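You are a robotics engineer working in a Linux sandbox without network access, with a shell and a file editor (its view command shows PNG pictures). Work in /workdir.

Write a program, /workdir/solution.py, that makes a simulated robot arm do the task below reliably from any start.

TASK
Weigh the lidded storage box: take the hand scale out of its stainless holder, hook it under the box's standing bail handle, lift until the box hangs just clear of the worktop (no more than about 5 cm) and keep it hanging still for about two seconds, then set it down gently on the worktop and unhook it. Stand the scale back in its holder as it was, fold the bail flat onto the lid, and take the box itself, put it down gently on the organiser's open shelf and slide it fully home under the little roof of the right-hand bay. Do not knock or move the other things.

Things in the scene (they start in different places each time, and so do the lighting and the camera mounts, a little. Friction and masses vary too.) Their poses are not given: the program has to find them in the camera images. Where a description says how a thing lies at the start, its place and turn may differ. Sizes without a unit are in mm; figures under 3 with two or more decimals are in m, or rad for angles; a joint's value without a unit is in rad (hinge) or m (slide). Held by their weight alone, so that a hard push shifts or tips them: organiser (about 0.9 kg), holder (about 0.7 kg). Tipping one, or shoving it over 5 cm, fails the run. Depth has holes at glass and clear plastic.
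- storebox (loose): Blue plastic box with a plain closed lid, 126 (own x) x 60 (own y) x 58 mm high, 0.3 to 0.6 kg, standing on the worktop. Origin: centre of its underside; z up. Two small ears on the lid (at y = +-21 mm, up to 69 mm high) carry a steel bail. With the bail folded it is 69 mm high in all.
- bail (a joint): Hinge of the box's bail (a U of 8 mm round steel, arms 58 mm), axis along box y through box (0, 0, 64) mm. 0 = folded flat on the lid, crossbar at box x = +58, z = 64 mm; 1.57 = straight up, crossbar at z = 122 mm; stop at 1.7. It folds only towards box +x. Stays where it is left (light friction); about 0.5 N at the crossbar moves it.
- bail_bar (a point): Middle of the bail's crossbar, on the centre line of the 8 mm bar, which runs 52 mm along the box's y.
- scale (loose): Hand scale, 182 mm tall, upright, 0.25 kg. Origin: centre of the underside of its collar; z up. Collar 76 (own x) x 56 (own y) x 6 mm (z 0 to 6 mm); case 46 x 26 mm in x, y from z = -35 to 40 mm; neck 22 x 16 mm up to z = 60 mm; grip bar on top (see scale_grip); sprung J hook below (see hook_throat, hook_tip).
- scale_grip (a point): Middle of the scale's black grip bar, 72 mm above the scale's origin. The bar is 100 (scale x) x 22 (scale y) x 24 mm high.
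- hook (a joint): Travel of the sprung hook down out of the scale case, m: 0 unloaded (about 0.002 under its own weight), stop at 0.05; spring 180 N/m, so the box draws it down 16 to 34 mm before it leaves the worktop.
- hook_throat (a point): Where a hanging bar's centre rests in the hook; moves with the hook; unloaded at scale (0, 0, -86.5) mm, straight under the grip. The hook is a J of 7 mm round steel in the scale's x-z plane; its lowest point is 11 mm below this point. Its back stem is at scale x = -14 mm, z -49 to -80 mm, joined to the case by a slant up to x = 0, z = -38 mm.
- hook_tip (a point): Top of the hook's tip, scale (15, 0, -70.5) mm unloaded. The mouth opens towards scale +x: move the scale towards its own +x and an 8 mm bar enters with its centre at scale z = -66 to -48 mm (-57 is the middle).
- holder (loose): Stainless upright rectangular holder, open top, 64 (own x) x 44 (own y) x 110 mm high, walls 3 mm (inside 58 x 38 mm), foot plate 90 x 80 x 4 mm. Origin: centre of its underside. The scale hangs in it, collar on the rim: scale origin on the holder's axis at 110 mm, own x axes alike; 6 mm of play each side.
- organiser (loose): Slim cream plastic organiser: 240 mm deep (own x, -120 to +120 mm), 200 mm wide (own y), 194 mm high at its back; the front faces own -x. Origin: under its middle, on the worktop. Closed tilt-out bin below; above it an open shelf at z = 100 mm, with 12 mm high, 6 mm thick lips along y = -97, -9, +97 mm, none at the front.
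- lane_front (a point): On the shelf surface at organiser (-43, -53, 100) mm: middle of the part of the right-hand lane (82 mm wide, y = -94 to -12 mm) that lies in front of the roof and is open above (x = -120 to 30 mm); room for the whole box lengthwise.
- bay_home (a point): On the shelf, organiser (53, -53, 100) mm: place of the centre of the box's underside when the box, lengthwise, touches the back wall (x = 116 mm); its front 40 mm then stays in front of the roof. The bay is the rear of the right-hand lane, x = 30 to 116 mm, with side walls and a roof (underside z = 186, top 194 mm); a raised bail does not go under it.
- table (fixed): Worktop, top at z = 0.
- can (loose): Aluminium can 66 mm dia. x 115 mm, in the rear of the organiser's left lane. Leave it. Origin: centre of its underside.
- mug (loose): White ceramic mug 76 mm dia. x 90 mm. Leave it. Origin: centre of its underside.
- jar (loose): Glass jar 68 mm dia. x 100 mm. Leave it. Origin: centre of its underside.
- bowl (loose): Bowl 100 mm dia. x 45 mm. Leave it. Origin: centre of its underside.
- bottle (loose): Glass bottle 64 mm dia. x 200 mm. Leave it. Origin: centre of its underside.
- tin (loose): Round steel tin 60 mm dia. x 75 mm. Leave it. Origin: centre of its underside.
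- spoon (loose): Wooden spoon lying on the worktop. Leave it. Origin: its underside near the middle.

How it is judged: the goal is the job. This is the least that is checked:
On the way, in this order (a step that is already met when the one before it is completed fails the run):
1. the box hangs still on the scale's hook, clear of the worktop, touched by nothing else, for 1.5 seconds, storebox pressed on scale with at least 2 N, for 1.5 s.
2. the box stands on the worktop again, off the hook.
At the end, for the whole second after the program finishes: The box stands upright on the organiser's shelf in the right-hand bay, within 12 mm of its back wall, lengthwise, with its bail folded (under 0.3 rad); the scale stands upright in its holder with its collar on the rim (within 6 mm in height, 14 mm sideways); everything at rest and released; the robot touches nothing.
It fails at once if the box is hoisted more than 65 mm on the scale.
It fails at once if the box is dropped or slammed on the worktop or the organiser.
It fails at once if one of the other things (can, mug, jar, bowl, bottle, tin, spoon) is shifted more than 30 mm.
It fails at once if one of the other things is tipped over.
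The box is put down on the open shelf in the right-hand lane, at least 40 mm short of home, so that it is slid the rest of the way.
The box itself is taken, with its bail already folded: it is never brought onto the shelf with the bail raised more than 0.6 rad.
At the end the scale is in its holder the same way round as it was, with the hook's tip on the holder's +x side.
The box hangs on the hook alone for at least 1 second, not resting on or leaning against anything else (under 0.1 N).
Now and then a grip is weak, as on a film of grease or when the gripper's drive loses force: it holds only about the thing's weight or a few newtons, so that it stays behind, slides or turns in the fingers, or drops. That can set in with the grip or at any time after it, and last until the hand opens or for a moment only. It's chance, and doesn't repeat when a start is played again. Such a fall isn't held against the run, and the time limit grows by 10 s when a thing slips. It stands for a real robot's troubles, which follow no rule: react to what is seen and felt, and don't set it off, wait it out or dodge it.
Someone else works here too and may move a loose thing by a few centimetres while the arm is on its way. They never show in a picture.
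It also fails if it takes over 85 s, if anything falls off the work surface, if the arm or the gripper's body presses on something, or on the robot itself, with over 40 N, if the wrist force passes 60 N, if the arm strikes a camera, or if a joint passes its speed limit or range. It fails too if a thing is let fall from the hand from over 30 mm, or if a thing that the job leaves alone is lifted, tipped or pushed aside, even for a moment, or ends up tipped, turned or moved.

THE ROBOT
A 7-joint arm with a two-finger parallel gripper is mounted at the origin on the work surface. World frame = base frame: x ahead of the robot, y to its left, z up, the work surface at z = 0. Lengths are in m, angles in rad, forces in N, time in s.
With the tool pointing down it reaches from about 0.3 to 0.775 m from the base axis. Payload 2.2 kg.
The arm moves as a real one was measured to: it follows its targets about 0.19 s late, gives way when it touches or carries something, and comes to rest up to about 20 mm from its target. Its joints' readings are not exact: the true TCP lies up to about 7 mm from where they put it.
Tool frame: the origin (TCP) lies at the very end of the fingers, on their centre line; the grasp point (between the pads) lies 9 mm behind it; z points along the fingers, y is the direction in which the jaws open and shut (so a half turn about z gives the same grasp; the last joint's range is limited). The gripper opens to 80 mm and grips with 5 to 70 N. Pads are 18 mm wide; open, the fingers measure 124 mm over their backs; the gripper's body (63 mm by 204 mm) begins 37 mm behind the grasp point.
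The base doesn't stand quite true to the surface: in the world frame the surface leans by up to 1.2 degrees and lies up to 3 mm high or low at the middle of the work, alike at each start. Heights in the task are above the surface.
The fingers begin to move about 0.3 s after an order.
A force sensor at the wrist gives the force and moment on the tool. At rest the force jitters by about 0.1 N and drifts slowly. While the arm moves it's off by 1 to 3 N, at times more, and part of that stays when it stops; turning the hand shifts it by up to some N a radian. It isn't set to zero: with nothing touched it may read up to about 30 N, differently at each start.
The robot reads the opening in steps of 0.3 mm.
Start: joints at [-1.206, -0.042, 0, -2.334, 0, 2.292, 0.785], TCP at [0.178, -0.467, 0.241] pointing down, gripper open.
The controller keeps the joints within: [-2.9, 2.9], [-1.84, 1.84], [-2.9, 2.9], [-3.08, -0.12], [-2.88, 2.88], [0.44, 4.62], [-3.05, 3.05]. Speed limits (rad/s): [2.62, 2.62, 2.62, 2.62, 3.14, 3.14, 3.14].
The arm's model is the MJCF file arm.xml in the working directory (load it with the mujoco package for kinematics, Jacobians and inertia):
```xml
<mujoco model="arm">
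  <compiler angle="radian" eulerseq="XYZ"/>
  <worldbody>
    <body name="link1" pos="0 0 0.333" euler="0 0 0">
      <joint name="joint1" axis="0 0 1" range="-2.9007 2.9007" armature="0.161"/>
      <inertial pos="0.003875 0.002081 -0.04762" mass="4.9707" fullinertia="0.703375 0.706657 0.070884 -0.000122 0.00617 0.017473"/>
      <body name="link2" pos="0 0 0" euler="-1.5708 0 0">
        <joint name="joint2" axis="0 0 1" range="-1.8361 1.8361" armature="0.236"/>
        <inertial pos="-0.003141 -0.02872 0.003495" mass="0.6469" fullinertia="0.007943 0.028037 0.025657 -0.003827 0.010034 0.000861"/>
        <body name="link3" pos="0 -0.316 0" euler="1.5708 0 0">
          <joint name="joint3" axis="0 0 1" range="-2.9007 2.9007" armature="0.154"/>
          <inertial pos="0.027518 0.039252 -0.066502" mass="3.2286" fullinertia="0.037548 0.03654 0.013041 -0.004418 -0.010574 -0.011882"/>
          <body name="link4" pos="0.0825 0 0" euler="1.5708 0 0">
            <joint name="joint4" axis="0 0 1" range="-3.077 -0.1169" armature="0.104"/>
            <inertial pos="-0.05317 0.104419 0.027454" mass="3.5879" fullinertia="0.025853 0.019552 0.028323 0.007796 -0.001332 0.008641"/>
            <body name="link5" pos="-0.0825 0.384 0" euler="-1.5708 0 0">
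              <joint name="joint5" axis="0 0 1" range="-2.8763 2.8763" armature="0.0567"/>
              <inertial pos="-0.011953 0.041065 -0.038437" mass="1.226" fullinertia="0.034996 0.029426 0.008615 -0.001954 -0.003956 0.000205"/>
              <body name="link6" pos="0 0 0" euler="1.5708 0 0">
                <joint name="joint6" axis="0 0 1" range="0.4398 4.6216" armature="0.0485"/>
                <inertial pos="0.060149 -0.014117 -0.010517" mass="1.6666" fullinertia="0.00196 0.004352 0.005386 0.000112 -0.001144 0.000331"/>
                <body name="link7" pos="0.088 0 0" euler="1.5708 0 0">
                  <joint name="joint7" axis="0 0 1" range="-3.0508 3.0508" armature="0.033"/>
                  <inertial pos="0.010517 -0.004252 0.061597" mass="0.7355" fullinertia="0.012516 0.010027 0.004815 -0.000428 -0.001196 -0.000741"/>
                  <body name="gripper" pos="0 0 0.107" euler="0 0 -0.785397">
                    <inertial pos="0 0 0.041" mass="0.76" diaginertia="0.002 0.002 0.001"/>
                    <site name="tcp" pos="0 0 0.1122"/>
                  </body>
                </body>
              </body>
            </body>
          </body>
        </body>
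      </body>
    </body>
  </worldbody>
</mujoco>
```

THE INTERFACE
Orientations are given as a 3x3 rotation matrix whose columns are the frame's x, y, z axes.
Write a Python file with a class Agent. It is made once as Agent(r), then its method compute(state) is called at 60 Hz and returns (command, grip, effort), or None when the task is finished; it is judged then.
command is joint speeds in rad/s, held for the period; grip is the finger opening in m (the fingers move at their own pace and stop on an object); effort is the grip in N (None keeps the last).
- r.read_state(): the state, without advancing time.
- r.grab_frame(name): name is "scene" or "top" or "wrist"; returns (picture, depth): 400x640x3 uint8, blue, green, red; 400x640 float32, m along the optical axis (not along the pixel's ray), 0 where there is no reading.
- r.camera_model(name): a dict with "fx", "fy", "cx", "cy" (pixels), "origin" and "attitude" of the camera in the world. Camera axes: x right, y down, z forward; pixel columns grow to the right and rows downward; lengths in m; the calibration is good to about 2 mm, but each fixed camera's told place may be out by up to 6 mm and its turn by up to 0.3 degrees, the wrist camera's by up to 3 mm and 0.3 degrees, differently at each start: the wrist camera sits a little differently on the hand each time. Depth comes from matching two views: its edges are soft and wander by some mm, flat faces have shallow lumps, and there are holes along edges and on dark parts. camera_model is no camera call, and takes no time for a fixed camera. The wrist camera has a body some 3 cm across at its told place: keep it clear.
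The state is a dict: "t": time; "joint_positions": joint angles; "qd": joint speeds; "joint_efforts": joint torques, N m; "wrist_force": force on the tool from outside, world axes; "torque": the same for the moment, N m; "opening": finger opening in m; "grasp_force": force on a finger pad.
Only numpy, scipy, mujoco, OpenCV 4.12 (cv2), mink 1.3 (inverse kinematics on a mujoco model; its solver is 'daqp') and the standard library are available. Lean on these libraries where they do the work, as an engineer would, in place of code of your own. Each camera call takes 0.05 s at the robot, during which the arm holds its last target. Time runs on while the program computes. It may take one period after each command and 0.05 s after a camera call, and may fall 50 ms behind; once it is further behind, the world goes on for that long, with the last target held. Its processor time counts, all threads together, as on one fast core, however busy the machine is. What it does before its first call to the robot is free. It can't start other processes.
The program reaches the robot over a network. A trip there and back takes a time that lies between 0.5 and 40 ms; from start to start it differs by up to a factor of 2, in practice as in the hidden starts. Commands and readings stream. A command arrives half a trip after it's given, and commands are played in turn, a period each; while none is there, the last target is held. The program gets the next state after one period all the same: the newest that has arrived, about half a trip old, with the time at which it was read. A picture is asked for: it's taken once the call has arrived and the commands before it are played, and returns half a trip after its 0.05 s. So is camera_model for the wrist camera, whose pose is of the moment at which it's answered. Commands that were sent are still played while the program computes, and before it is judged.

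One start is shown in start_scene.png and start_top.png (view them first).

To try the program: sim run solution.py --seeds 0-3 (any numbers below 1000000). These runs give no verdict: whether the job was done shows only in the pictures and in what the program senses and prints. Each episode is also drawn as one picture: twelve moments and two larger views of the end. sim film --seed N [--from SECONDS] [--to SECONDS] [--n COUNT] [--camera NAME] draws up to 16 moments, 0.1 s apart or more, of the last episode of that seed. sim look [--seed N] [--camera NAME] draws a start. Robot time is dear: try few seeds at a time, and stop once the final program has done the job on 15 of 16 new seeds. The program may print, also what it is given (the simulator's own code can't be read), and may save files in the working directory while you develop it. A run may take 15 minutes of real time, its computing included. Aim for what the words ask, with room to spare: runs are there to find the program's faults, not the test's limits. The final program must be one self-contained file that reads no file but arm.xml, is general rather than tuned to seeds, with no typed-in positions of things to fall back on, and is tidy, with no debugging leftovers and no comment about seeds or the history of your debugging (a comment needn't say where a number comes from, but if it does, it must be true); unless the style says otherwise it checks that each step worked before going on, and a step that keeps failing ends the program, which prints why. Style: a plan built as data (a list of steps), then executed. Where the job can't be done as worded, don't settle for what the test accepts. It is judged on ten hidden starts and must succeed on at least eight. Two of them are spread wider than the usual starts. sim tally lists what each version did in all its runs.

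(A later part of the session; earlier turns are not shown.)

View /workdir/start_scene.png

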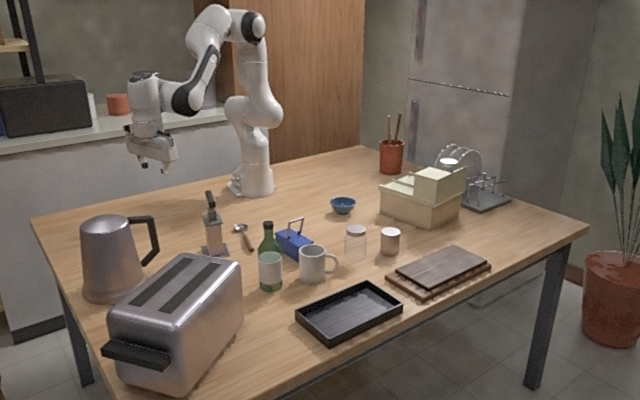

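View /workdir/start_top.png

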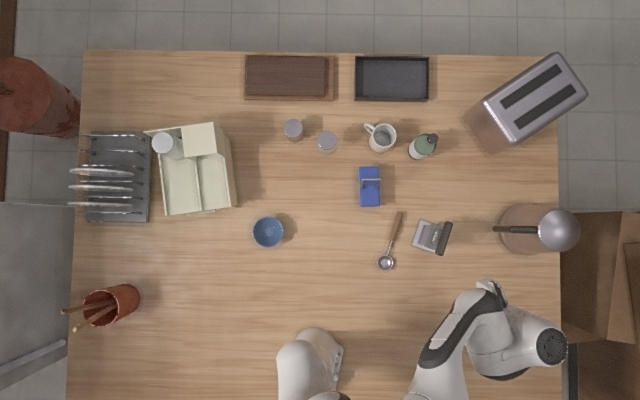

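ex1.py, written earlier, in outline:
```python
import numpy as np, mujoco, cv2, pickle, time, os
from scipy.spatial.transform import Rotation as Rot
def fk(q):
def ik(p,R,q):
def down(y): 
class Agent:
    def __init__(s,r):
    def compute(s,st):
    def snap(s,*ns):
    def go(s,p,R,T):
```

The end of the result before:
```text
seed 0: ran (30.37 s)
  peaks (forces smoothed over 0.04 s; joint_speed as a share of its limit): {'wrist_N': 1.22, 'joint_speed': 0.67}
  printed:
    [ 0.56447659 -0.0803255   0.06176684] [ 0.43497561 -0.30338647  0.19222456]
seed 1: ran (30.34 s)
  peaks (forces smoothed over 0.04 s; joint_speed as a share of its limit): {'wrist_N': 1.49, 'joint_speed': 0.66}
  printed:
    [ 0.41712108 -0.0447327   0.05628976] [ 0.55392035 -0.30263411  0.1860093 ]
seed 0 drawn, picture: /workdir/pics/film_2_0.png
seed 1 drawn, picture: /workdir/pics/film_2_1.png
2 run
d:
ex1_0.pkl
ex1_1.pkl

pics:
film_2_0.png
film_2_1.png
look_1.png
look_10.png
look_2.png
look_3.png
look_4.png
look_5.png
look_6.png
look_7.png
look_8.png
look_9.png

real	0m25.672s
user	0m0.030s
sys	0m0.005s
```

```bash
cd /workdir; cat > an1.py <<'E'
import pickle,numpy as np,cv2
from ex1 import *
np.set_printoptions(precision=4,suppress=True,linewidth=200)
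for k in (0,1):
    log,fr=pickle.load(open(f'd/ex1_{k}.pkl','rb'))
    ims=[];dps=[]
    for n,im,dp,c,st in fr:
        if n=='wrist':
            p,R,_=fk(st['joint_positions'])
            print(round(st['t'],2),p,R.T@(c['origin']-p),Rot.from_matrix(R.T@c['attitude']).as_rotvec(),st['wrist_force'],st['opening'])
            ims.append(im);dps.append(cv2.applyColorMap(np.uint8(np.clip(dp/.5,0,1)*255),cv2.COLORMAP_TURBO))
        elif st['t']<1: print(n,c)
    print(fr[2][3])
    cv2.imwrite(f'w{k}.png',np.vstack([np.hstack(ims[i:i+3]) for i in (0,3,6)]))
    cv2.imwrite(f'wd{k}.png',np.vstack([np.hstack(dps[i:i+3]) for i in (0,3,6)]))
    for st,qt in log[::20]:
        print('%.2f'%st['t'],fk(qt)[0],(fk(st['joint_positions'])[0]-fk(qt)[0])*1000,(st['joint_positions']-qt)*1000,st['wrist_force']) if k==0 else 0
E
python3 an1.py
```

View /workdir/w0.png

View /workdir/wd0.png

View /workdir/w1.png

```text
top {'fx': 392.0558995252612, 'fy': 392.0558995252612, 'cx': 324.46311197756654, 'cy': 199.437471560984, 'origin': array([ 0.3831, -0.0285,  1.2865]), 'attitude': array([[-0.0201, -0.995 ,  0.0983],
       [-0.9998,  0.0209,  0.0071],
       [-0.0092, -0.0981, -0.9951]])}
scene {'fx': 497.8455401377297, 'fy': 497.8455401377297, 'cx': 320.95643921530643, 'cy': 200.2703513620993, 'origin': array([ 1.6841, -0.9742,  0.739 ]), 'attitude': array([[ 0.6218,  0.3037, -0.7219],
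       [ 0.783 , -0.2205,  0.5817],
       [ 0.0175, -0.9269, -0.3749]])}
0.21 [ 0.1783 -0.467   0.239 ] [ 0.0716 -0.0115 -0.0915] [-0.2627 -0.262   1.5549] [ 0.6316 -5.144  -2.3238] 0.080343
3.28 [ 0.5038 -0.3013  0.3276] [ 0.0716 -0.0115 -0.0915] [-0.2627 -0.262   1.5549] [ 2.0245 -0.2738 -2.3337] 0.080004
5.37 [ 0.55   -0.3019  0.2482] [ 0.0716 -0.0115 -0.0915] [-0.2627 -0.262   1.5549] [ 2.2465 -0.3596 -2.0111] 0.080004
7.45 [ 0.557  -0.3064  0.2948] [ 0.0716 -0.0115 -0.0915] [-0.2627 -0.262   1.5549] [ 2.5626 -0.515  -2.248 ] 0.080004
10.03 [ 0.3675 -0.0482  0.3006] [ 0.0716 -0.0115 -0.0915] [-0.2627 -0.262   1.5549] [ 2.5317 -0.4138 -2.1587] 0.080004
12.24 [ 0.3854 -0.0478  0.1781] [ 0.0716 -0.0115 -0.0915] [-0.2627 -0.262   1.5549] [ 2.5918 -0.64   -2.1081] 0.080004
14.32 [ 0.3903 -0.0479  0.2772] [ 0.0716 -0.0115 -0.0915] [-0.2627 -0.262   1.5549] [ 2.494  -0.2378 -2.1448] 0.000339
17.41 [ 0.3904 -0.0434  0.2775] [ 0.0716 -0.0115 -0.0915] [-0.2627 -0.262   1.5549] [-2.7967  2.3115 -2.3181] 0.080004
20.49 [0.4491 0.3187 0.3271] [ 0.0716 -0.0115 -0.0915] [-0.2627 -0.262   1.5549] [ 2.1854 -0.5663 -2.2302] 0.080004
{'fx': 276.84656874046385, 'fy': 276.84656874046385, 'cx': 320.05265615182884, 'cy': 198.88497525570727, 'origin': array([ 0.2148, -0.5301,  0.3302]), 'attitude': array([[-0.9342, -0.3364, -0.1189],
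       [-0.3568,  0.8812,  0.3102],
       [ 0.0005,  0.3322, -0.9432]])}
0.00 [ 0.1783 -0.467   0.239 ] [-0.002  -0.0001 -0.0005] [-0.0035 -0.0008 -0.0003 -0.0025  0.      0.0016  0.0031] [ 0.7607 -5.2042 -2.3147]
0.54 [ 0.1924 -0.4658  0.2426] [-13.9921  -1.0732  -3.5625] [-24.4601  -6.0184  -2.3101 -17.6208   0.2844  11.4374  21.7138] [ 0.5442 -4.9504 -2.2379]
0.88 [ 0.2562 -0.455   0.2587] [-51.3672  -7.8174 -13.8695] [-87.2595 -31.1764  -9.2492 -80.964    1.5618  62.5607  79.9836] [-0.2547 -5.1392 -2.4425]
1.21 [ 0.3572 -0.4172  0.2853] [-70.3247 -25.4911 -19.2759] [-125.0966  -49.1192   -8.7854 -119.4646    3.6208   91.1649  122.8799] [ 1.5325 -4.0348 -3.8041]
1.54 [ 0.4484 -0.3567  0.3117] [-57.0534 -36.2948 -17.8221] [-111.8559  -48.1979   -5.2266 -114.0945    5.6353   87.3978  121.5735] [ 2.3843 -2.4405 -1.7579]
1.88 [ 0.4957 -0.3117  0.3271] [-25.8871 -20.7459 -10.0845] [-55.5453 -34.3485  -1.014  -75.9371   6.8107  63.1085  77.8889] [ 3.2157  0.0145 -0.5029]
2.21 [ 0.5039 -0.3026  0.33  ] [-2.817   0.3609 -2.617 ] [ -4.1935 -18.4395   0.1935 -35.813    7.0289  38.6416  27.3409] [ 3.1507  0.3383 -2.4526]
2.54 [ 0.5039 -0.3026  0.33  ] [-0.2214  1.3566 -2.3685] [ -0.4278 -12.8963   0.1948 -27.743    7.0281  35.07    13.5378] [ 1.9292 -0.3911 -2.4226]
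2.88 [ 0.5039 -0.3026  0.33  ] [-0.1617  1.321  -2.4084] [ -0.4269 -12.5728   0.1953 -27.3931   7.0285  34.896   12.8493] [ 1.9961 -0.3731 -2.3449]
3.21 [ 0.5039 -0.3026  0.33  ] [-0.16    1.3177 -2.3898] [ -0.4288 -12.5811   0.1943 -27.3571   7.0271  34.8592  12.8143] [ 2.2391 -0.4022 -2.6075]
3.62 [ 0.5165 -0.3036  0.3121] [-12.5312   2.1804  14.3955] [-10.3711 -57.4433  -0.1198 -42.3832  10.4137   3.3598   1.1042] [ 2.222  -0.3069 -2.2705]
3.95 [ 0.5454 -0.3035  0.2656] [-28.1536   3.2524  34.6669] [ -21.7048 -108.3789   -0.8837  -58.1111   18.7468  -53.4002  -27.7343] [ 0.8301 -0.9383 -3.5434]
4.28 [ 0.5539 -0.3026  0.25  ] [-11.0816   2.7723   2.958 ] [ -7.5275 -28.3661  -1.1277 -30.4749  17.5527 -10.8818 -32.129 ] [ 2.7814 -0.2316 -3.2751]
4.62 [ 0.5539 -0.3026  0.25  ] [-4.5742  1.1456 -2.853 ] [ -4.4513  -3.6004  -1.131  -10.2889  16.4679  -5.2051 -29.9991] [ 2.3937 -0.6272 -2.1202]
4.95 [ 0.5539 -0.3026  0.25  ] [-3.872   0.7423 -1.8377] [ -4.4509  -3.6026  -1.1264  -8.0459  16.4677  -5.2078 -30.0067] [ 2.237  -0.6233 -2.2139]
5.28 [ 0.5539 -0.3026  0.25  ] [-3.8729  0.7395 -1.8397] [ -4.4526  -3.5998  -1.1303  -8.0476  16.4716  -5.2017 -30.0057] [ 2.0576 -0.3347 -2.291 ]
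5.70 [ 0.5543 -0.3029  0.2617] [ -3.8173   0.7333 -12.8762] [ -4.5218   7.5696  -1.1578 -21.8444  15.4696  21.149  -29.3515] [ 1.9651 -0.4825 -2.6497]
6.03 [ 0.5542 -0.3028  0.2906] [  2.9605  -3.2693 -27.7705] [ -4.7008  31.9098  -1.2181 -30.6027  13.0011  74.2495 -27.7436] [ 2.2718 -1.1859 -2.0008]
6.37 [ 0.5539 -0.3026  0.3   ] [ 3.6728 -4.0488 -9.4897] [ -4.76    14.0451  -1.2399  -8.7218  12.2082  38.9019 -27.2274] [ 1.7955 -0.4656 -2.3713]
6.70 [ 0.5539 -0.3026  0.3   ] [ 3.1374 -3.7826 -5.1943] [ -4.757    8.0695  -1.2386  -6.1752  12.2121  31.2887 -27.2271] [ 2.3022 -0.5772 -2.1743]
7.03 [ 0.5539 -0.3026  0.3   ] [ 3.1092 -3.7707 -5.2067] [ -4.7609   8.0682  -1.2397  -6.1765  12.212   31.1506 -27.2236] [ 2.6296 -0.4461 -2.3015]
7.37 [ 0.5539 -0.3026  0.3   ] [ 3.1112 -3.7748 -5.2079] [ -4.7641   8.08    -1.241   -6.1631  12.2135  31.1502 -27.2321] [ 2.3344 -0.4718 -2.097 ]
7.78 [ 0.5454 -0.2744  0.3079] [ 12.1248 -30.5982 -13.053 ] [-33.4174  77.1898  -2.3728  70.2011   7.0332  22.7168 -54.5085] [ 2.0785 -1.5591 -2.0787]
8.12 [ 0.4962 -0.1745  0.3247] [ 56.732  -83.3748 -18.584 ] [ -90.9538  260.3695   -3.4084  278.8602  -12.6876  -11.1945 -104.0695] [ 3.297  -1.2055 -2.1582]
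8.45 [ 0.4136 -0.0801  0.316 ] [ 82.4276 -61.5431   8.7741] [-86.0756 288.1965   3.3266 318.7475 -27.3834 -42.8527 -92.1033] [ 4.2042  0.3356 -2.1156]
8.78 [ 0.3692 -0.0461  0.3009] [ 35.4075 -17.541   12.3055] [-33.6626 135.2041   4.5187 152.0154 -20.9574 -51.7816 -42.9208] [ 2.2843  0.3266 -2.9353]
9.12 [ 0.3671 -0.0447  0.3   ] [ 1.2279 -3.5962  1.1626] [ -8.2023  20.7775   4.4049  24.7005 -15.5353 -28.0262 -19.2383] [ 1.8619 -0.7307 -2.2779]
9.45 [ 0.3671 -0.0447  0.3   ] [ 0.3331 -3.4525  0.5812] [ -8.2036  16.6841   4.4081  19.439  -14.6935 -24.4522 -19.2379] [ 2.418  -0.5166 -2.0615]
9.78 [ 0.3671 -0.0447  0.3   ] [ 0.3471 -3.4505  0.5867] [ -8.2059  16.684    4.4066  19.4403 -14.6574 -24.3932 -19.2367] [ 2.6754 -0.4857 -2.3204]
10.33 [ 0.3691 -0.045   0.2945] [-1.6011 -3.1969  6.0593] [ -8.7401   2.8334   4.3147  23.6603 -14.0104 -42.38   -20.1812] [ 2.4532 -0.4172 -2.2463]
10.67 [ 0.3836 -0.0462  0.2361] [-12.015   -3.1721  50.826 ] [ -14.3587 -125.5261    3.3342   40.1288   -7.2436 -165.1709  -28.9217] [ 1.5883 -0.3783 -0.9939]
11.00 [ 0.3872 -0.0449  0.1831] [-4.2089 -4.569  36.0655] [ -14.1368 -101.0584    2.4441   17.5584   -1.0795 -113.9327  -30.1254] [ 2.3738 -1.55   -2.2831]
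11.33 [ 0.3871 -0.0447  0.18  ] [-1.8518 -3.2474 -1.2895] [-11.4255   6.8175   2.3928   7.9349  -0.7044 -19.1393 -26.5857] [ 2.3992  0.0351 -2.898 ]
11.67 [ 0.3871 -0.0447  0.18  ] [-1.7588 -3.0949 -1.8976] [-11.0417   8.7537   2.3924   7.9359  -0.7061 -17.456  -26.2514] [ 2.5797 -0.64   -2.4297]
12.00 [ 0.3871 -0.0447  0.18  ] [-1.7579 -3.0878 -1.8965] [-11.0235   8.7513   2.3925   7.9378  -0.7058 -17.4615 -26.2415] [ 2.6801 -0.8061 -2.4073]
12.41 [ 0.3878 -0.0449  0.1844] [-2.4454 -2.943  -6.2895] [-10.795   18.2118   2.4219   2.724   -1.1336  -2.8008 -25.8042] [ 2.4382 -0.5556 -2.1617]
12.74 [ 0.3911 -0.0456  0.2322] [ -0.7512  -2.8862 -45.5696] [ -8.3927 104.7222   2.7658 -41.6787  -5.6657 142.683  -21.2068] [ 1.6203 -1.165  -2.3574]
13.07 [ 0.3875 -0.0448  0.2773] [  7.9603  -3.8495 -35.1126] [ -6.2036  87.955    3.0793 -22.9686  -9.7925 109.1969 -17.0152] [ 2.4915  0.4252 -1.7924]
13.41 [ 0.3871 -0.0447  0.28  ] [ 3.4045 -3.2141 -3.2872] [ -6.0726   8.4865   3.0932  -5.7293 -10.041   29.3639 -16.7596] [ 2.0427 -0.7152 -1.9597]
13.74 [ 0.3871 -0.0447  0.28  ] [ 3.1708 -3.186  -2.7874] [ -6.0701   6.8631   3.0921  -5.7308 -10.0403  27.8695 -16.7637] [ 2.5456 -0.4888 -2.0815]
14.07 [ 0.3871 -0.0447  0.28  ] [ 3.1683 -3.1852 -2.79  ] [ -6.0697   6.8624   3.0921  -5.7368 -10.0368  27.8676 -16.7604] [ 2.4587 -0.0944 -2.0813]
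14.49 [ 0.3871 -0.0447  0.28  ] [ 3.1699 -3.1848 -2.7944] [-6.7302  6.8579  3.7432 -5.7323 -9.7026 27.8651 -7.0086] [ 2.4808 -0.3765 -1.8439]
14.82 [ 0.3871 -0.0447  0.2801] [ 3.2375 -2.6444 -2.8693] [-15.7951   6.7546  14.0034  -5.7196  -4.3635  27.8113 129.4507] [ 2.4795 -0.6731 -2.0701]
15.16 [ 0.3871 -0.0447  0.2802] [ 3.4635 -0.8282 -2.9167] [-31.7101   6.5042  33.4101  -5.6877   8.1909  27.6792 268.0188] [ 1.71    0.3404 -2.2644]
15.49 [ 0.3871 -0.0447  0.2802] [ 3.5944 -0.025  -2.6449] [-36.1635   6.2017  35.4295  -5.6403  22.8947  27.5237 305.3884] [ 0.6391  1.3075 -2.1152]
15.82 [ 0.3871 -0.0447  0.2801] [ 3.5161  0.3024 -2.4406] [-30.4035   5.9649  29.114   -5.6152  23.6257  26.9116 225.4324] [-1.0024  2.5923 -2.8184]
16.16 [ 0.3871 -0.0447  0.28  ] [ 3.2995  0.7678 -2.4694] [-19.6874   5.8789  19.413   -5.603   19.0181  25.6813  83.436 ] [-2.353   2.7785 -2.2203]
16.49 [ 0.3871 -0.0447  0.28  ] [ 3.2325  1.2675 -2.5219] [-14.0424   5.8751  15.4879  -5.602   15.587   25.1298  14.0833] [-2.7776  2.2759 -2.0731]
16.82 [ 0.3871 -0.0447  0.28  ] [ 3.2321  1.3854 -2.5272] [-13.5352   5.8729  15.4921  -5.6023  14.9064  25.0695  10.0848] [-2.7596  2.0965 -2.174 ]
17.16 [ 0.3871 -0.0447  0.28  ] [ 3.2307  1.382  -2.5278] [-13.5304   5.8734  15.4896  -5.6021  14.8689  25.0648   9.914 ] [-2.6091  2.2117 -1.9911]
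17.57 [ 0.3884 -0.043   0.2805] [ 1.9222 -0.3199 -3.0706] [-17.3702   2.9161  14.4354  -9.5672  14.7906  26.0623  -4.9506] [-2.8176  2.2193 -2.1589]
17.91 [ 0.4081 -0.0143  0.2887] [-16.3514 -24.1881 -10.2566] [ -65.5161  -43.7785   -2.28    -69.9641   13.5436   41.9234 -207.7329] [-2.6636  1.9082 -2.7674]
18.24 [0.4447 0.0654 0.3051] [-30.2447 -60.3329 -11.8256] [-107.8894 -113.6413  -30.7298 -145.4396   10.6277   61.4906 -415.551 ] [-0.9928  2.501  -0.9215]
18.57 [0.4653 0.1819 0.3199] [-17.1448 -79.5871  -8.5056] [-119.245  -130.7457  -29.5805 -167.5698    7.0401   70.4802 -471.3753] [-0.8911  1.2541 -1.8535]
18.91 [0.4587 0.28   0.3277] [ -0.1786 -59.8291  -5.1246] [ -83.2353  -97.2019  -17.2931 -131.5385    4.2594   63.3964 -344.5566] [ 2.148   0.4201 -2.1829]
19.24 [0.4504 0.3184 0.3299] [ -0.636  -18.5271  -3.694 ] [ -24.4394  -42.3159   -3.5919  -65.4308    3.1935   45.2126 -127.7374] [ 3.0326  0.6175 -2.1069]
19.57 [0.45 0.32 0.33] [-1.2388 -1.5304 -3.2882] [ -1.1754 -13.4431  -0.6342 -29.1554   3.1474  33.8528 -28.3737] [ 2.601  -0.6395 -2.3016]
19.91 [0.45 0.32 0.33] [-0.9012 -1.2908 -2.9504] [ -1.1767 -12.3221  -0.6368 -26.8453   3.1479  32.3603 -23.8354] [ 2.1186 -0.8106 -2.4231]
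20.24 [0.45 0.32 0.33] [-0.9066 -1.2914 -2.9483] [ -1.1747 -12.3237  -0.6346 -26.8357   3.1497  32.3242 -23.667 ] [ 2.0272 -0.7468 -2.4029]
20.79 [0.455 0.32  0.33 ] [-5.8609 -1.2764 -2.9223] [  3.3115 -24.4417  -0.4546 -41.5103   4.9574  35.0375 -19.7821] [ 2.0484 -0.5529 -2.2016]
21.12 [0.455 0.32  0.33 ] [-3.1641  0.6633 -2.5602] [  3.335  -15.2722  -0.4563 -29.6862   4.9663  33.0489 -19.7603] [ 2.2533 -0.5146 -2.1734]
21.46 [0.455 0.32  0.33 ] [-2.6898  0.9995 -2.9176] [  3.3306 -12.8488  -0.4546 -27.529    4.966   32.5968 -19.7628] [ 2.1497 -0.4667 -2.1306]
21.79 [0.455 0.32  0.33 ] [-2.6679  1.0145 -2.8464] [  3.3332 -12.8453  -0.4588 -27.3442   4.969   32.4462 -19.7628] [ 2.4252 -0.3648 -2.3203]
22.12 [0.46 0.32 0.33] [-6.2326  1.175  -2.3597] [  6.4885 -22.2376  -0.2753 -37.8222   6.7841  34.4892 -15.9281] [ 2.3194 -0.4234 -2.4438]
22.46 [0.46 0.32 0.33] [-3.0528  1.3992 -2.9332] [  3.5363 -13.1684  -0.2803 -28.1007   6.7805  32.9322 -15.9257] [ 2.4281 -0.6818 -2.0858]
22.79 [0.46 0.32 0.33] [-2.9472  1.4772 -2.844 ] [  3.5379 -12.789   -0.2771 -27.3768   6.7851  32.4794 -15.9228] [ 2.3617 -0.4909 -1.9754]
23.12 [0.46   0.3233 0.33  ] [-2.9502 -1.7852 -2.8373] [ -1.2933 -18.4037  -0.4588 -34.2804   7.6228  33.8225 -21.288 ] [ 2.1736 -0.4794 -1.9344]
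23.46 [0.46  0.325 0.33 ] [-1.3409 -2.4026 -2.384 ] [ -3.8603 -16.2882  -0.559  -30.6934   8.0683  32.9741 -24.126 ] [ 2.2185 -0.3592 -2.051 ]
23.79 [0.46  0.325 0.33 ] [-0.744  -1.9835 -2.7919] [ -3.8581 -13.411   -0.5583 -28.0846   8.0667  32.568  -24.1229] [ 2.2464 -0.384  -2.0135]
24.12 [0.46  0.325 0.33 ] [-0.7203 -1.9675 -2.7076] [ -3.8593 -13.4153  -0.5577 -27.8767   8.0662  32.3935 -24.1246] [ 2.3839 -0.5688 -1.9473]
24.46 [0.46 0.33 0.33] [-0.6618 -6.5621 -2.5731] [-10.6611 -21.5038  -0.8381 -37.6165   9.3659  34.3326 -32.0968] [ 2.3591 -0.8542 -2.0482]
24.79 [0.46 0.33 0.33] [-0.8033 -2.2512 -2.6564] [ -4.251  -14.3125  -0.836  -28.9767   9.3637  32.7741 -27.1622] [ 2.4849 -0.3112 -2.1504]
25.12 [0.46 0.33 0.33] [-0.632  -2.1308 -2.7076] [ -4.2498 -13.5101  -0.8385 -28.0645   9.3658  32.4208 -27.1604] [ 2.2439 -0.4699 -2.1865]
25.46 [0.46   0.33   0.3295] [-0.6278 -2.1264 -2.1671] [ -4.2627 -13.906   -0.8351 -27.1399   9.4309  31.1123 -27.2048] [ 2.3487 -0.5799 -2.1049]
25.79 [0.46  0.33  0.325] [-0.6503 -2.1387 -0.0096] [ -4.359  -13.2073  -0.8339 -19.6641   9.984   20.2132 -27.5307] [ 2.3286 -0.4677 -2.5456]
26.12 [0.46  0.33  0.325] [-0.6824 -2.1539 -2.1128] [ -4.3547  -9.4488  -0.8361 -19.666    9.9883  20.2104 -27.4764] [ 2.5821 -0.2321 -2.2411]
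26.46 [0.46  0.33  0.325] [-0.6788 -2.1559 -2.1066] [ -4.3601  -9.4558  -0.8366 -19.661    9.9853  20.2108 -27.4692] [ 2.5867 -0.6119 -2.0742]
26.79 [0.46 0.33 0.32] [-0.6813 -2.1543  2.8556] [ -4.4605 -13.4509  -0.8349 -11.5631  10.6373   8.1335 -27.9197] [ 2.5096 -0.3967 -2.035 ]
27.12 [0.46 0.33 0.32] [-0.7448 -2.1912 -0.6033] [ -4.4618  -7.2396  -0.8401 -11.5195  10.6427   8.0684 -27.6761] [ 2.2872 -0.7865 -2.1079]
27.46 [0.46 0.33 0.32] [-0.7529 -2.1957 -1.0285] [ -4.4628  -6.478   -0.8392 -11.5189  10.6415   8.0731 -27.6419] [ 2.2844 -0.7306 -2.1904]
27.79 [0.46 0.33 0.32] [-0.7549 -2.1967 -1.0283] [ -4.4617  -6.4818  -0.8405 -11.522   10.6436   8.0676 -27.6339] [ 2.562  -0.5362 -2.2332]
28.12 [0.45 0.32 0.33] [ 9.1647  7.7436 -9.7116] [  1.5687  40.7294  -0.6528  23.2729   3.1509  21.8652 -18.1365] [ 2.7881 -0.3528 -2.3415]
28.46 [0.45 0.32 0.33] [ 7.7154  6.7002 -2.9869] [  1.5676  26.3259  -0.652   21.7051   3.1501  15.3917 -18.1378] [ 2.4237 -0.7463 -2.2199]
28.79 [0.45 0.32 0.33] [ 7.2743  6.3848 -3.638 ] [  1.5622  26.0591  -0.6532  20.0026   3.1488  15.3925 -18.1351] [ 2.5189 -0.5594 -2.2828]
top {'fx': 392.0558995252612, 'fy': 392.0558995252612, 'cx': 324.46311197756654, 'cy': 199.437471560984, 'origin': array([ 0.4007, -0.0389,  1.2655]), 'attitude': array([[-0.0073, -0.996 ,  0.0886],
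       [-1.    ,  0.0077,  0.0037],
       [-0.0044, -0.0886, -0.9961]])}
scene {'fx': 497.8455401377297, 'fy': 497.8455401377297, 'cx': 320.95643921530643, 'cy': 200.2703513620993, 'origin': array([ 1.6811, -0.953 ,  0.7775]), 'attitude': array([[ 0.6135,  0.318 , -0.7228],
       [ 0.7896, -0.2333,  0.5676],
       [ 0.0119, -0.9189, -0.3942]])}
0.21 [ 0.1783 -0.467   0.239 ] [ 0.0716 -0.0115 -0.0915] [-0.2627 -0.262   1.5549] [ 2.8091  5.4339 -8.8709] 0.080343
3.29 [ 0.3874 -0.3072  0.3232] [ 0.0716 -0.0115 -0.0915] [-0.2627 -0.262   1.5549] [-3.9528  2.6326 -9.4128] 0.080004
5.38 [ 0.4299 -0.3038  0.2479] [ 0.0716 -0.0115 -0.0915] [-0.2627 -0.262   1.5549] [-4.0064  2.6438 -8.9968] 0.080004
7.46 [ 0.4364 -0.3085  0.2946] [ 0.0716 -0.0115 -0.0915] [-0.2627 -0.262   1.5549] [-4.0554  2.5749 -9.0786] 0.080004
10.05 [ 0.5245 -0.0829  0.2959] [ 0.0716 -0.0115 -0.0915] [-0.2627 -0.262   1.5549] [-4.0857  1.9825 -9.104 ] 0.080004
12.27 [ 0.5336 -0.082   0.1761] [ 0.0716 -0.0115 -0.0915] [-0.2627 -0.262   1.5549] [-4.0413  2.2159 -8.9366] 0.080004
14.35 [ 0.5378 -0.0836  0.2773] [ 0.0716 -0.0115 -0.0915] [-0.2627 -0.262   1.5549] [-4.0179  2.5366 -9.0468] 0.000339
17.43 [ 0.5375 -0.082   0.2771] [ 0.0716 -0.0115 -0.0915] [-0.2627 -0.262   1.5549] [-2.041  -5.8199 -9.3843] 0.080004
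20.52 [0.4529 0.322  0.3229] [ 0.0716 -0.0115 -0.0915] [-0.2627 -0.262   1.5549] [-3.6853  2.5853 -8.7479] 0.080004
{'fx': 276.84656874046385, 'fy': 276.84656874046385, 'cx': 320.05265615182884, 'cy': 198.88497525570727, 'origin': array([ 0.2148, -0.5301,  0.3302]), 'attitude': array([[-0.9342, -0.3364, -0.1189],
       [-0.3568,  0.8812,  0.3102],
       [ 0.0005,  0.3322, -0.9432]])}
```

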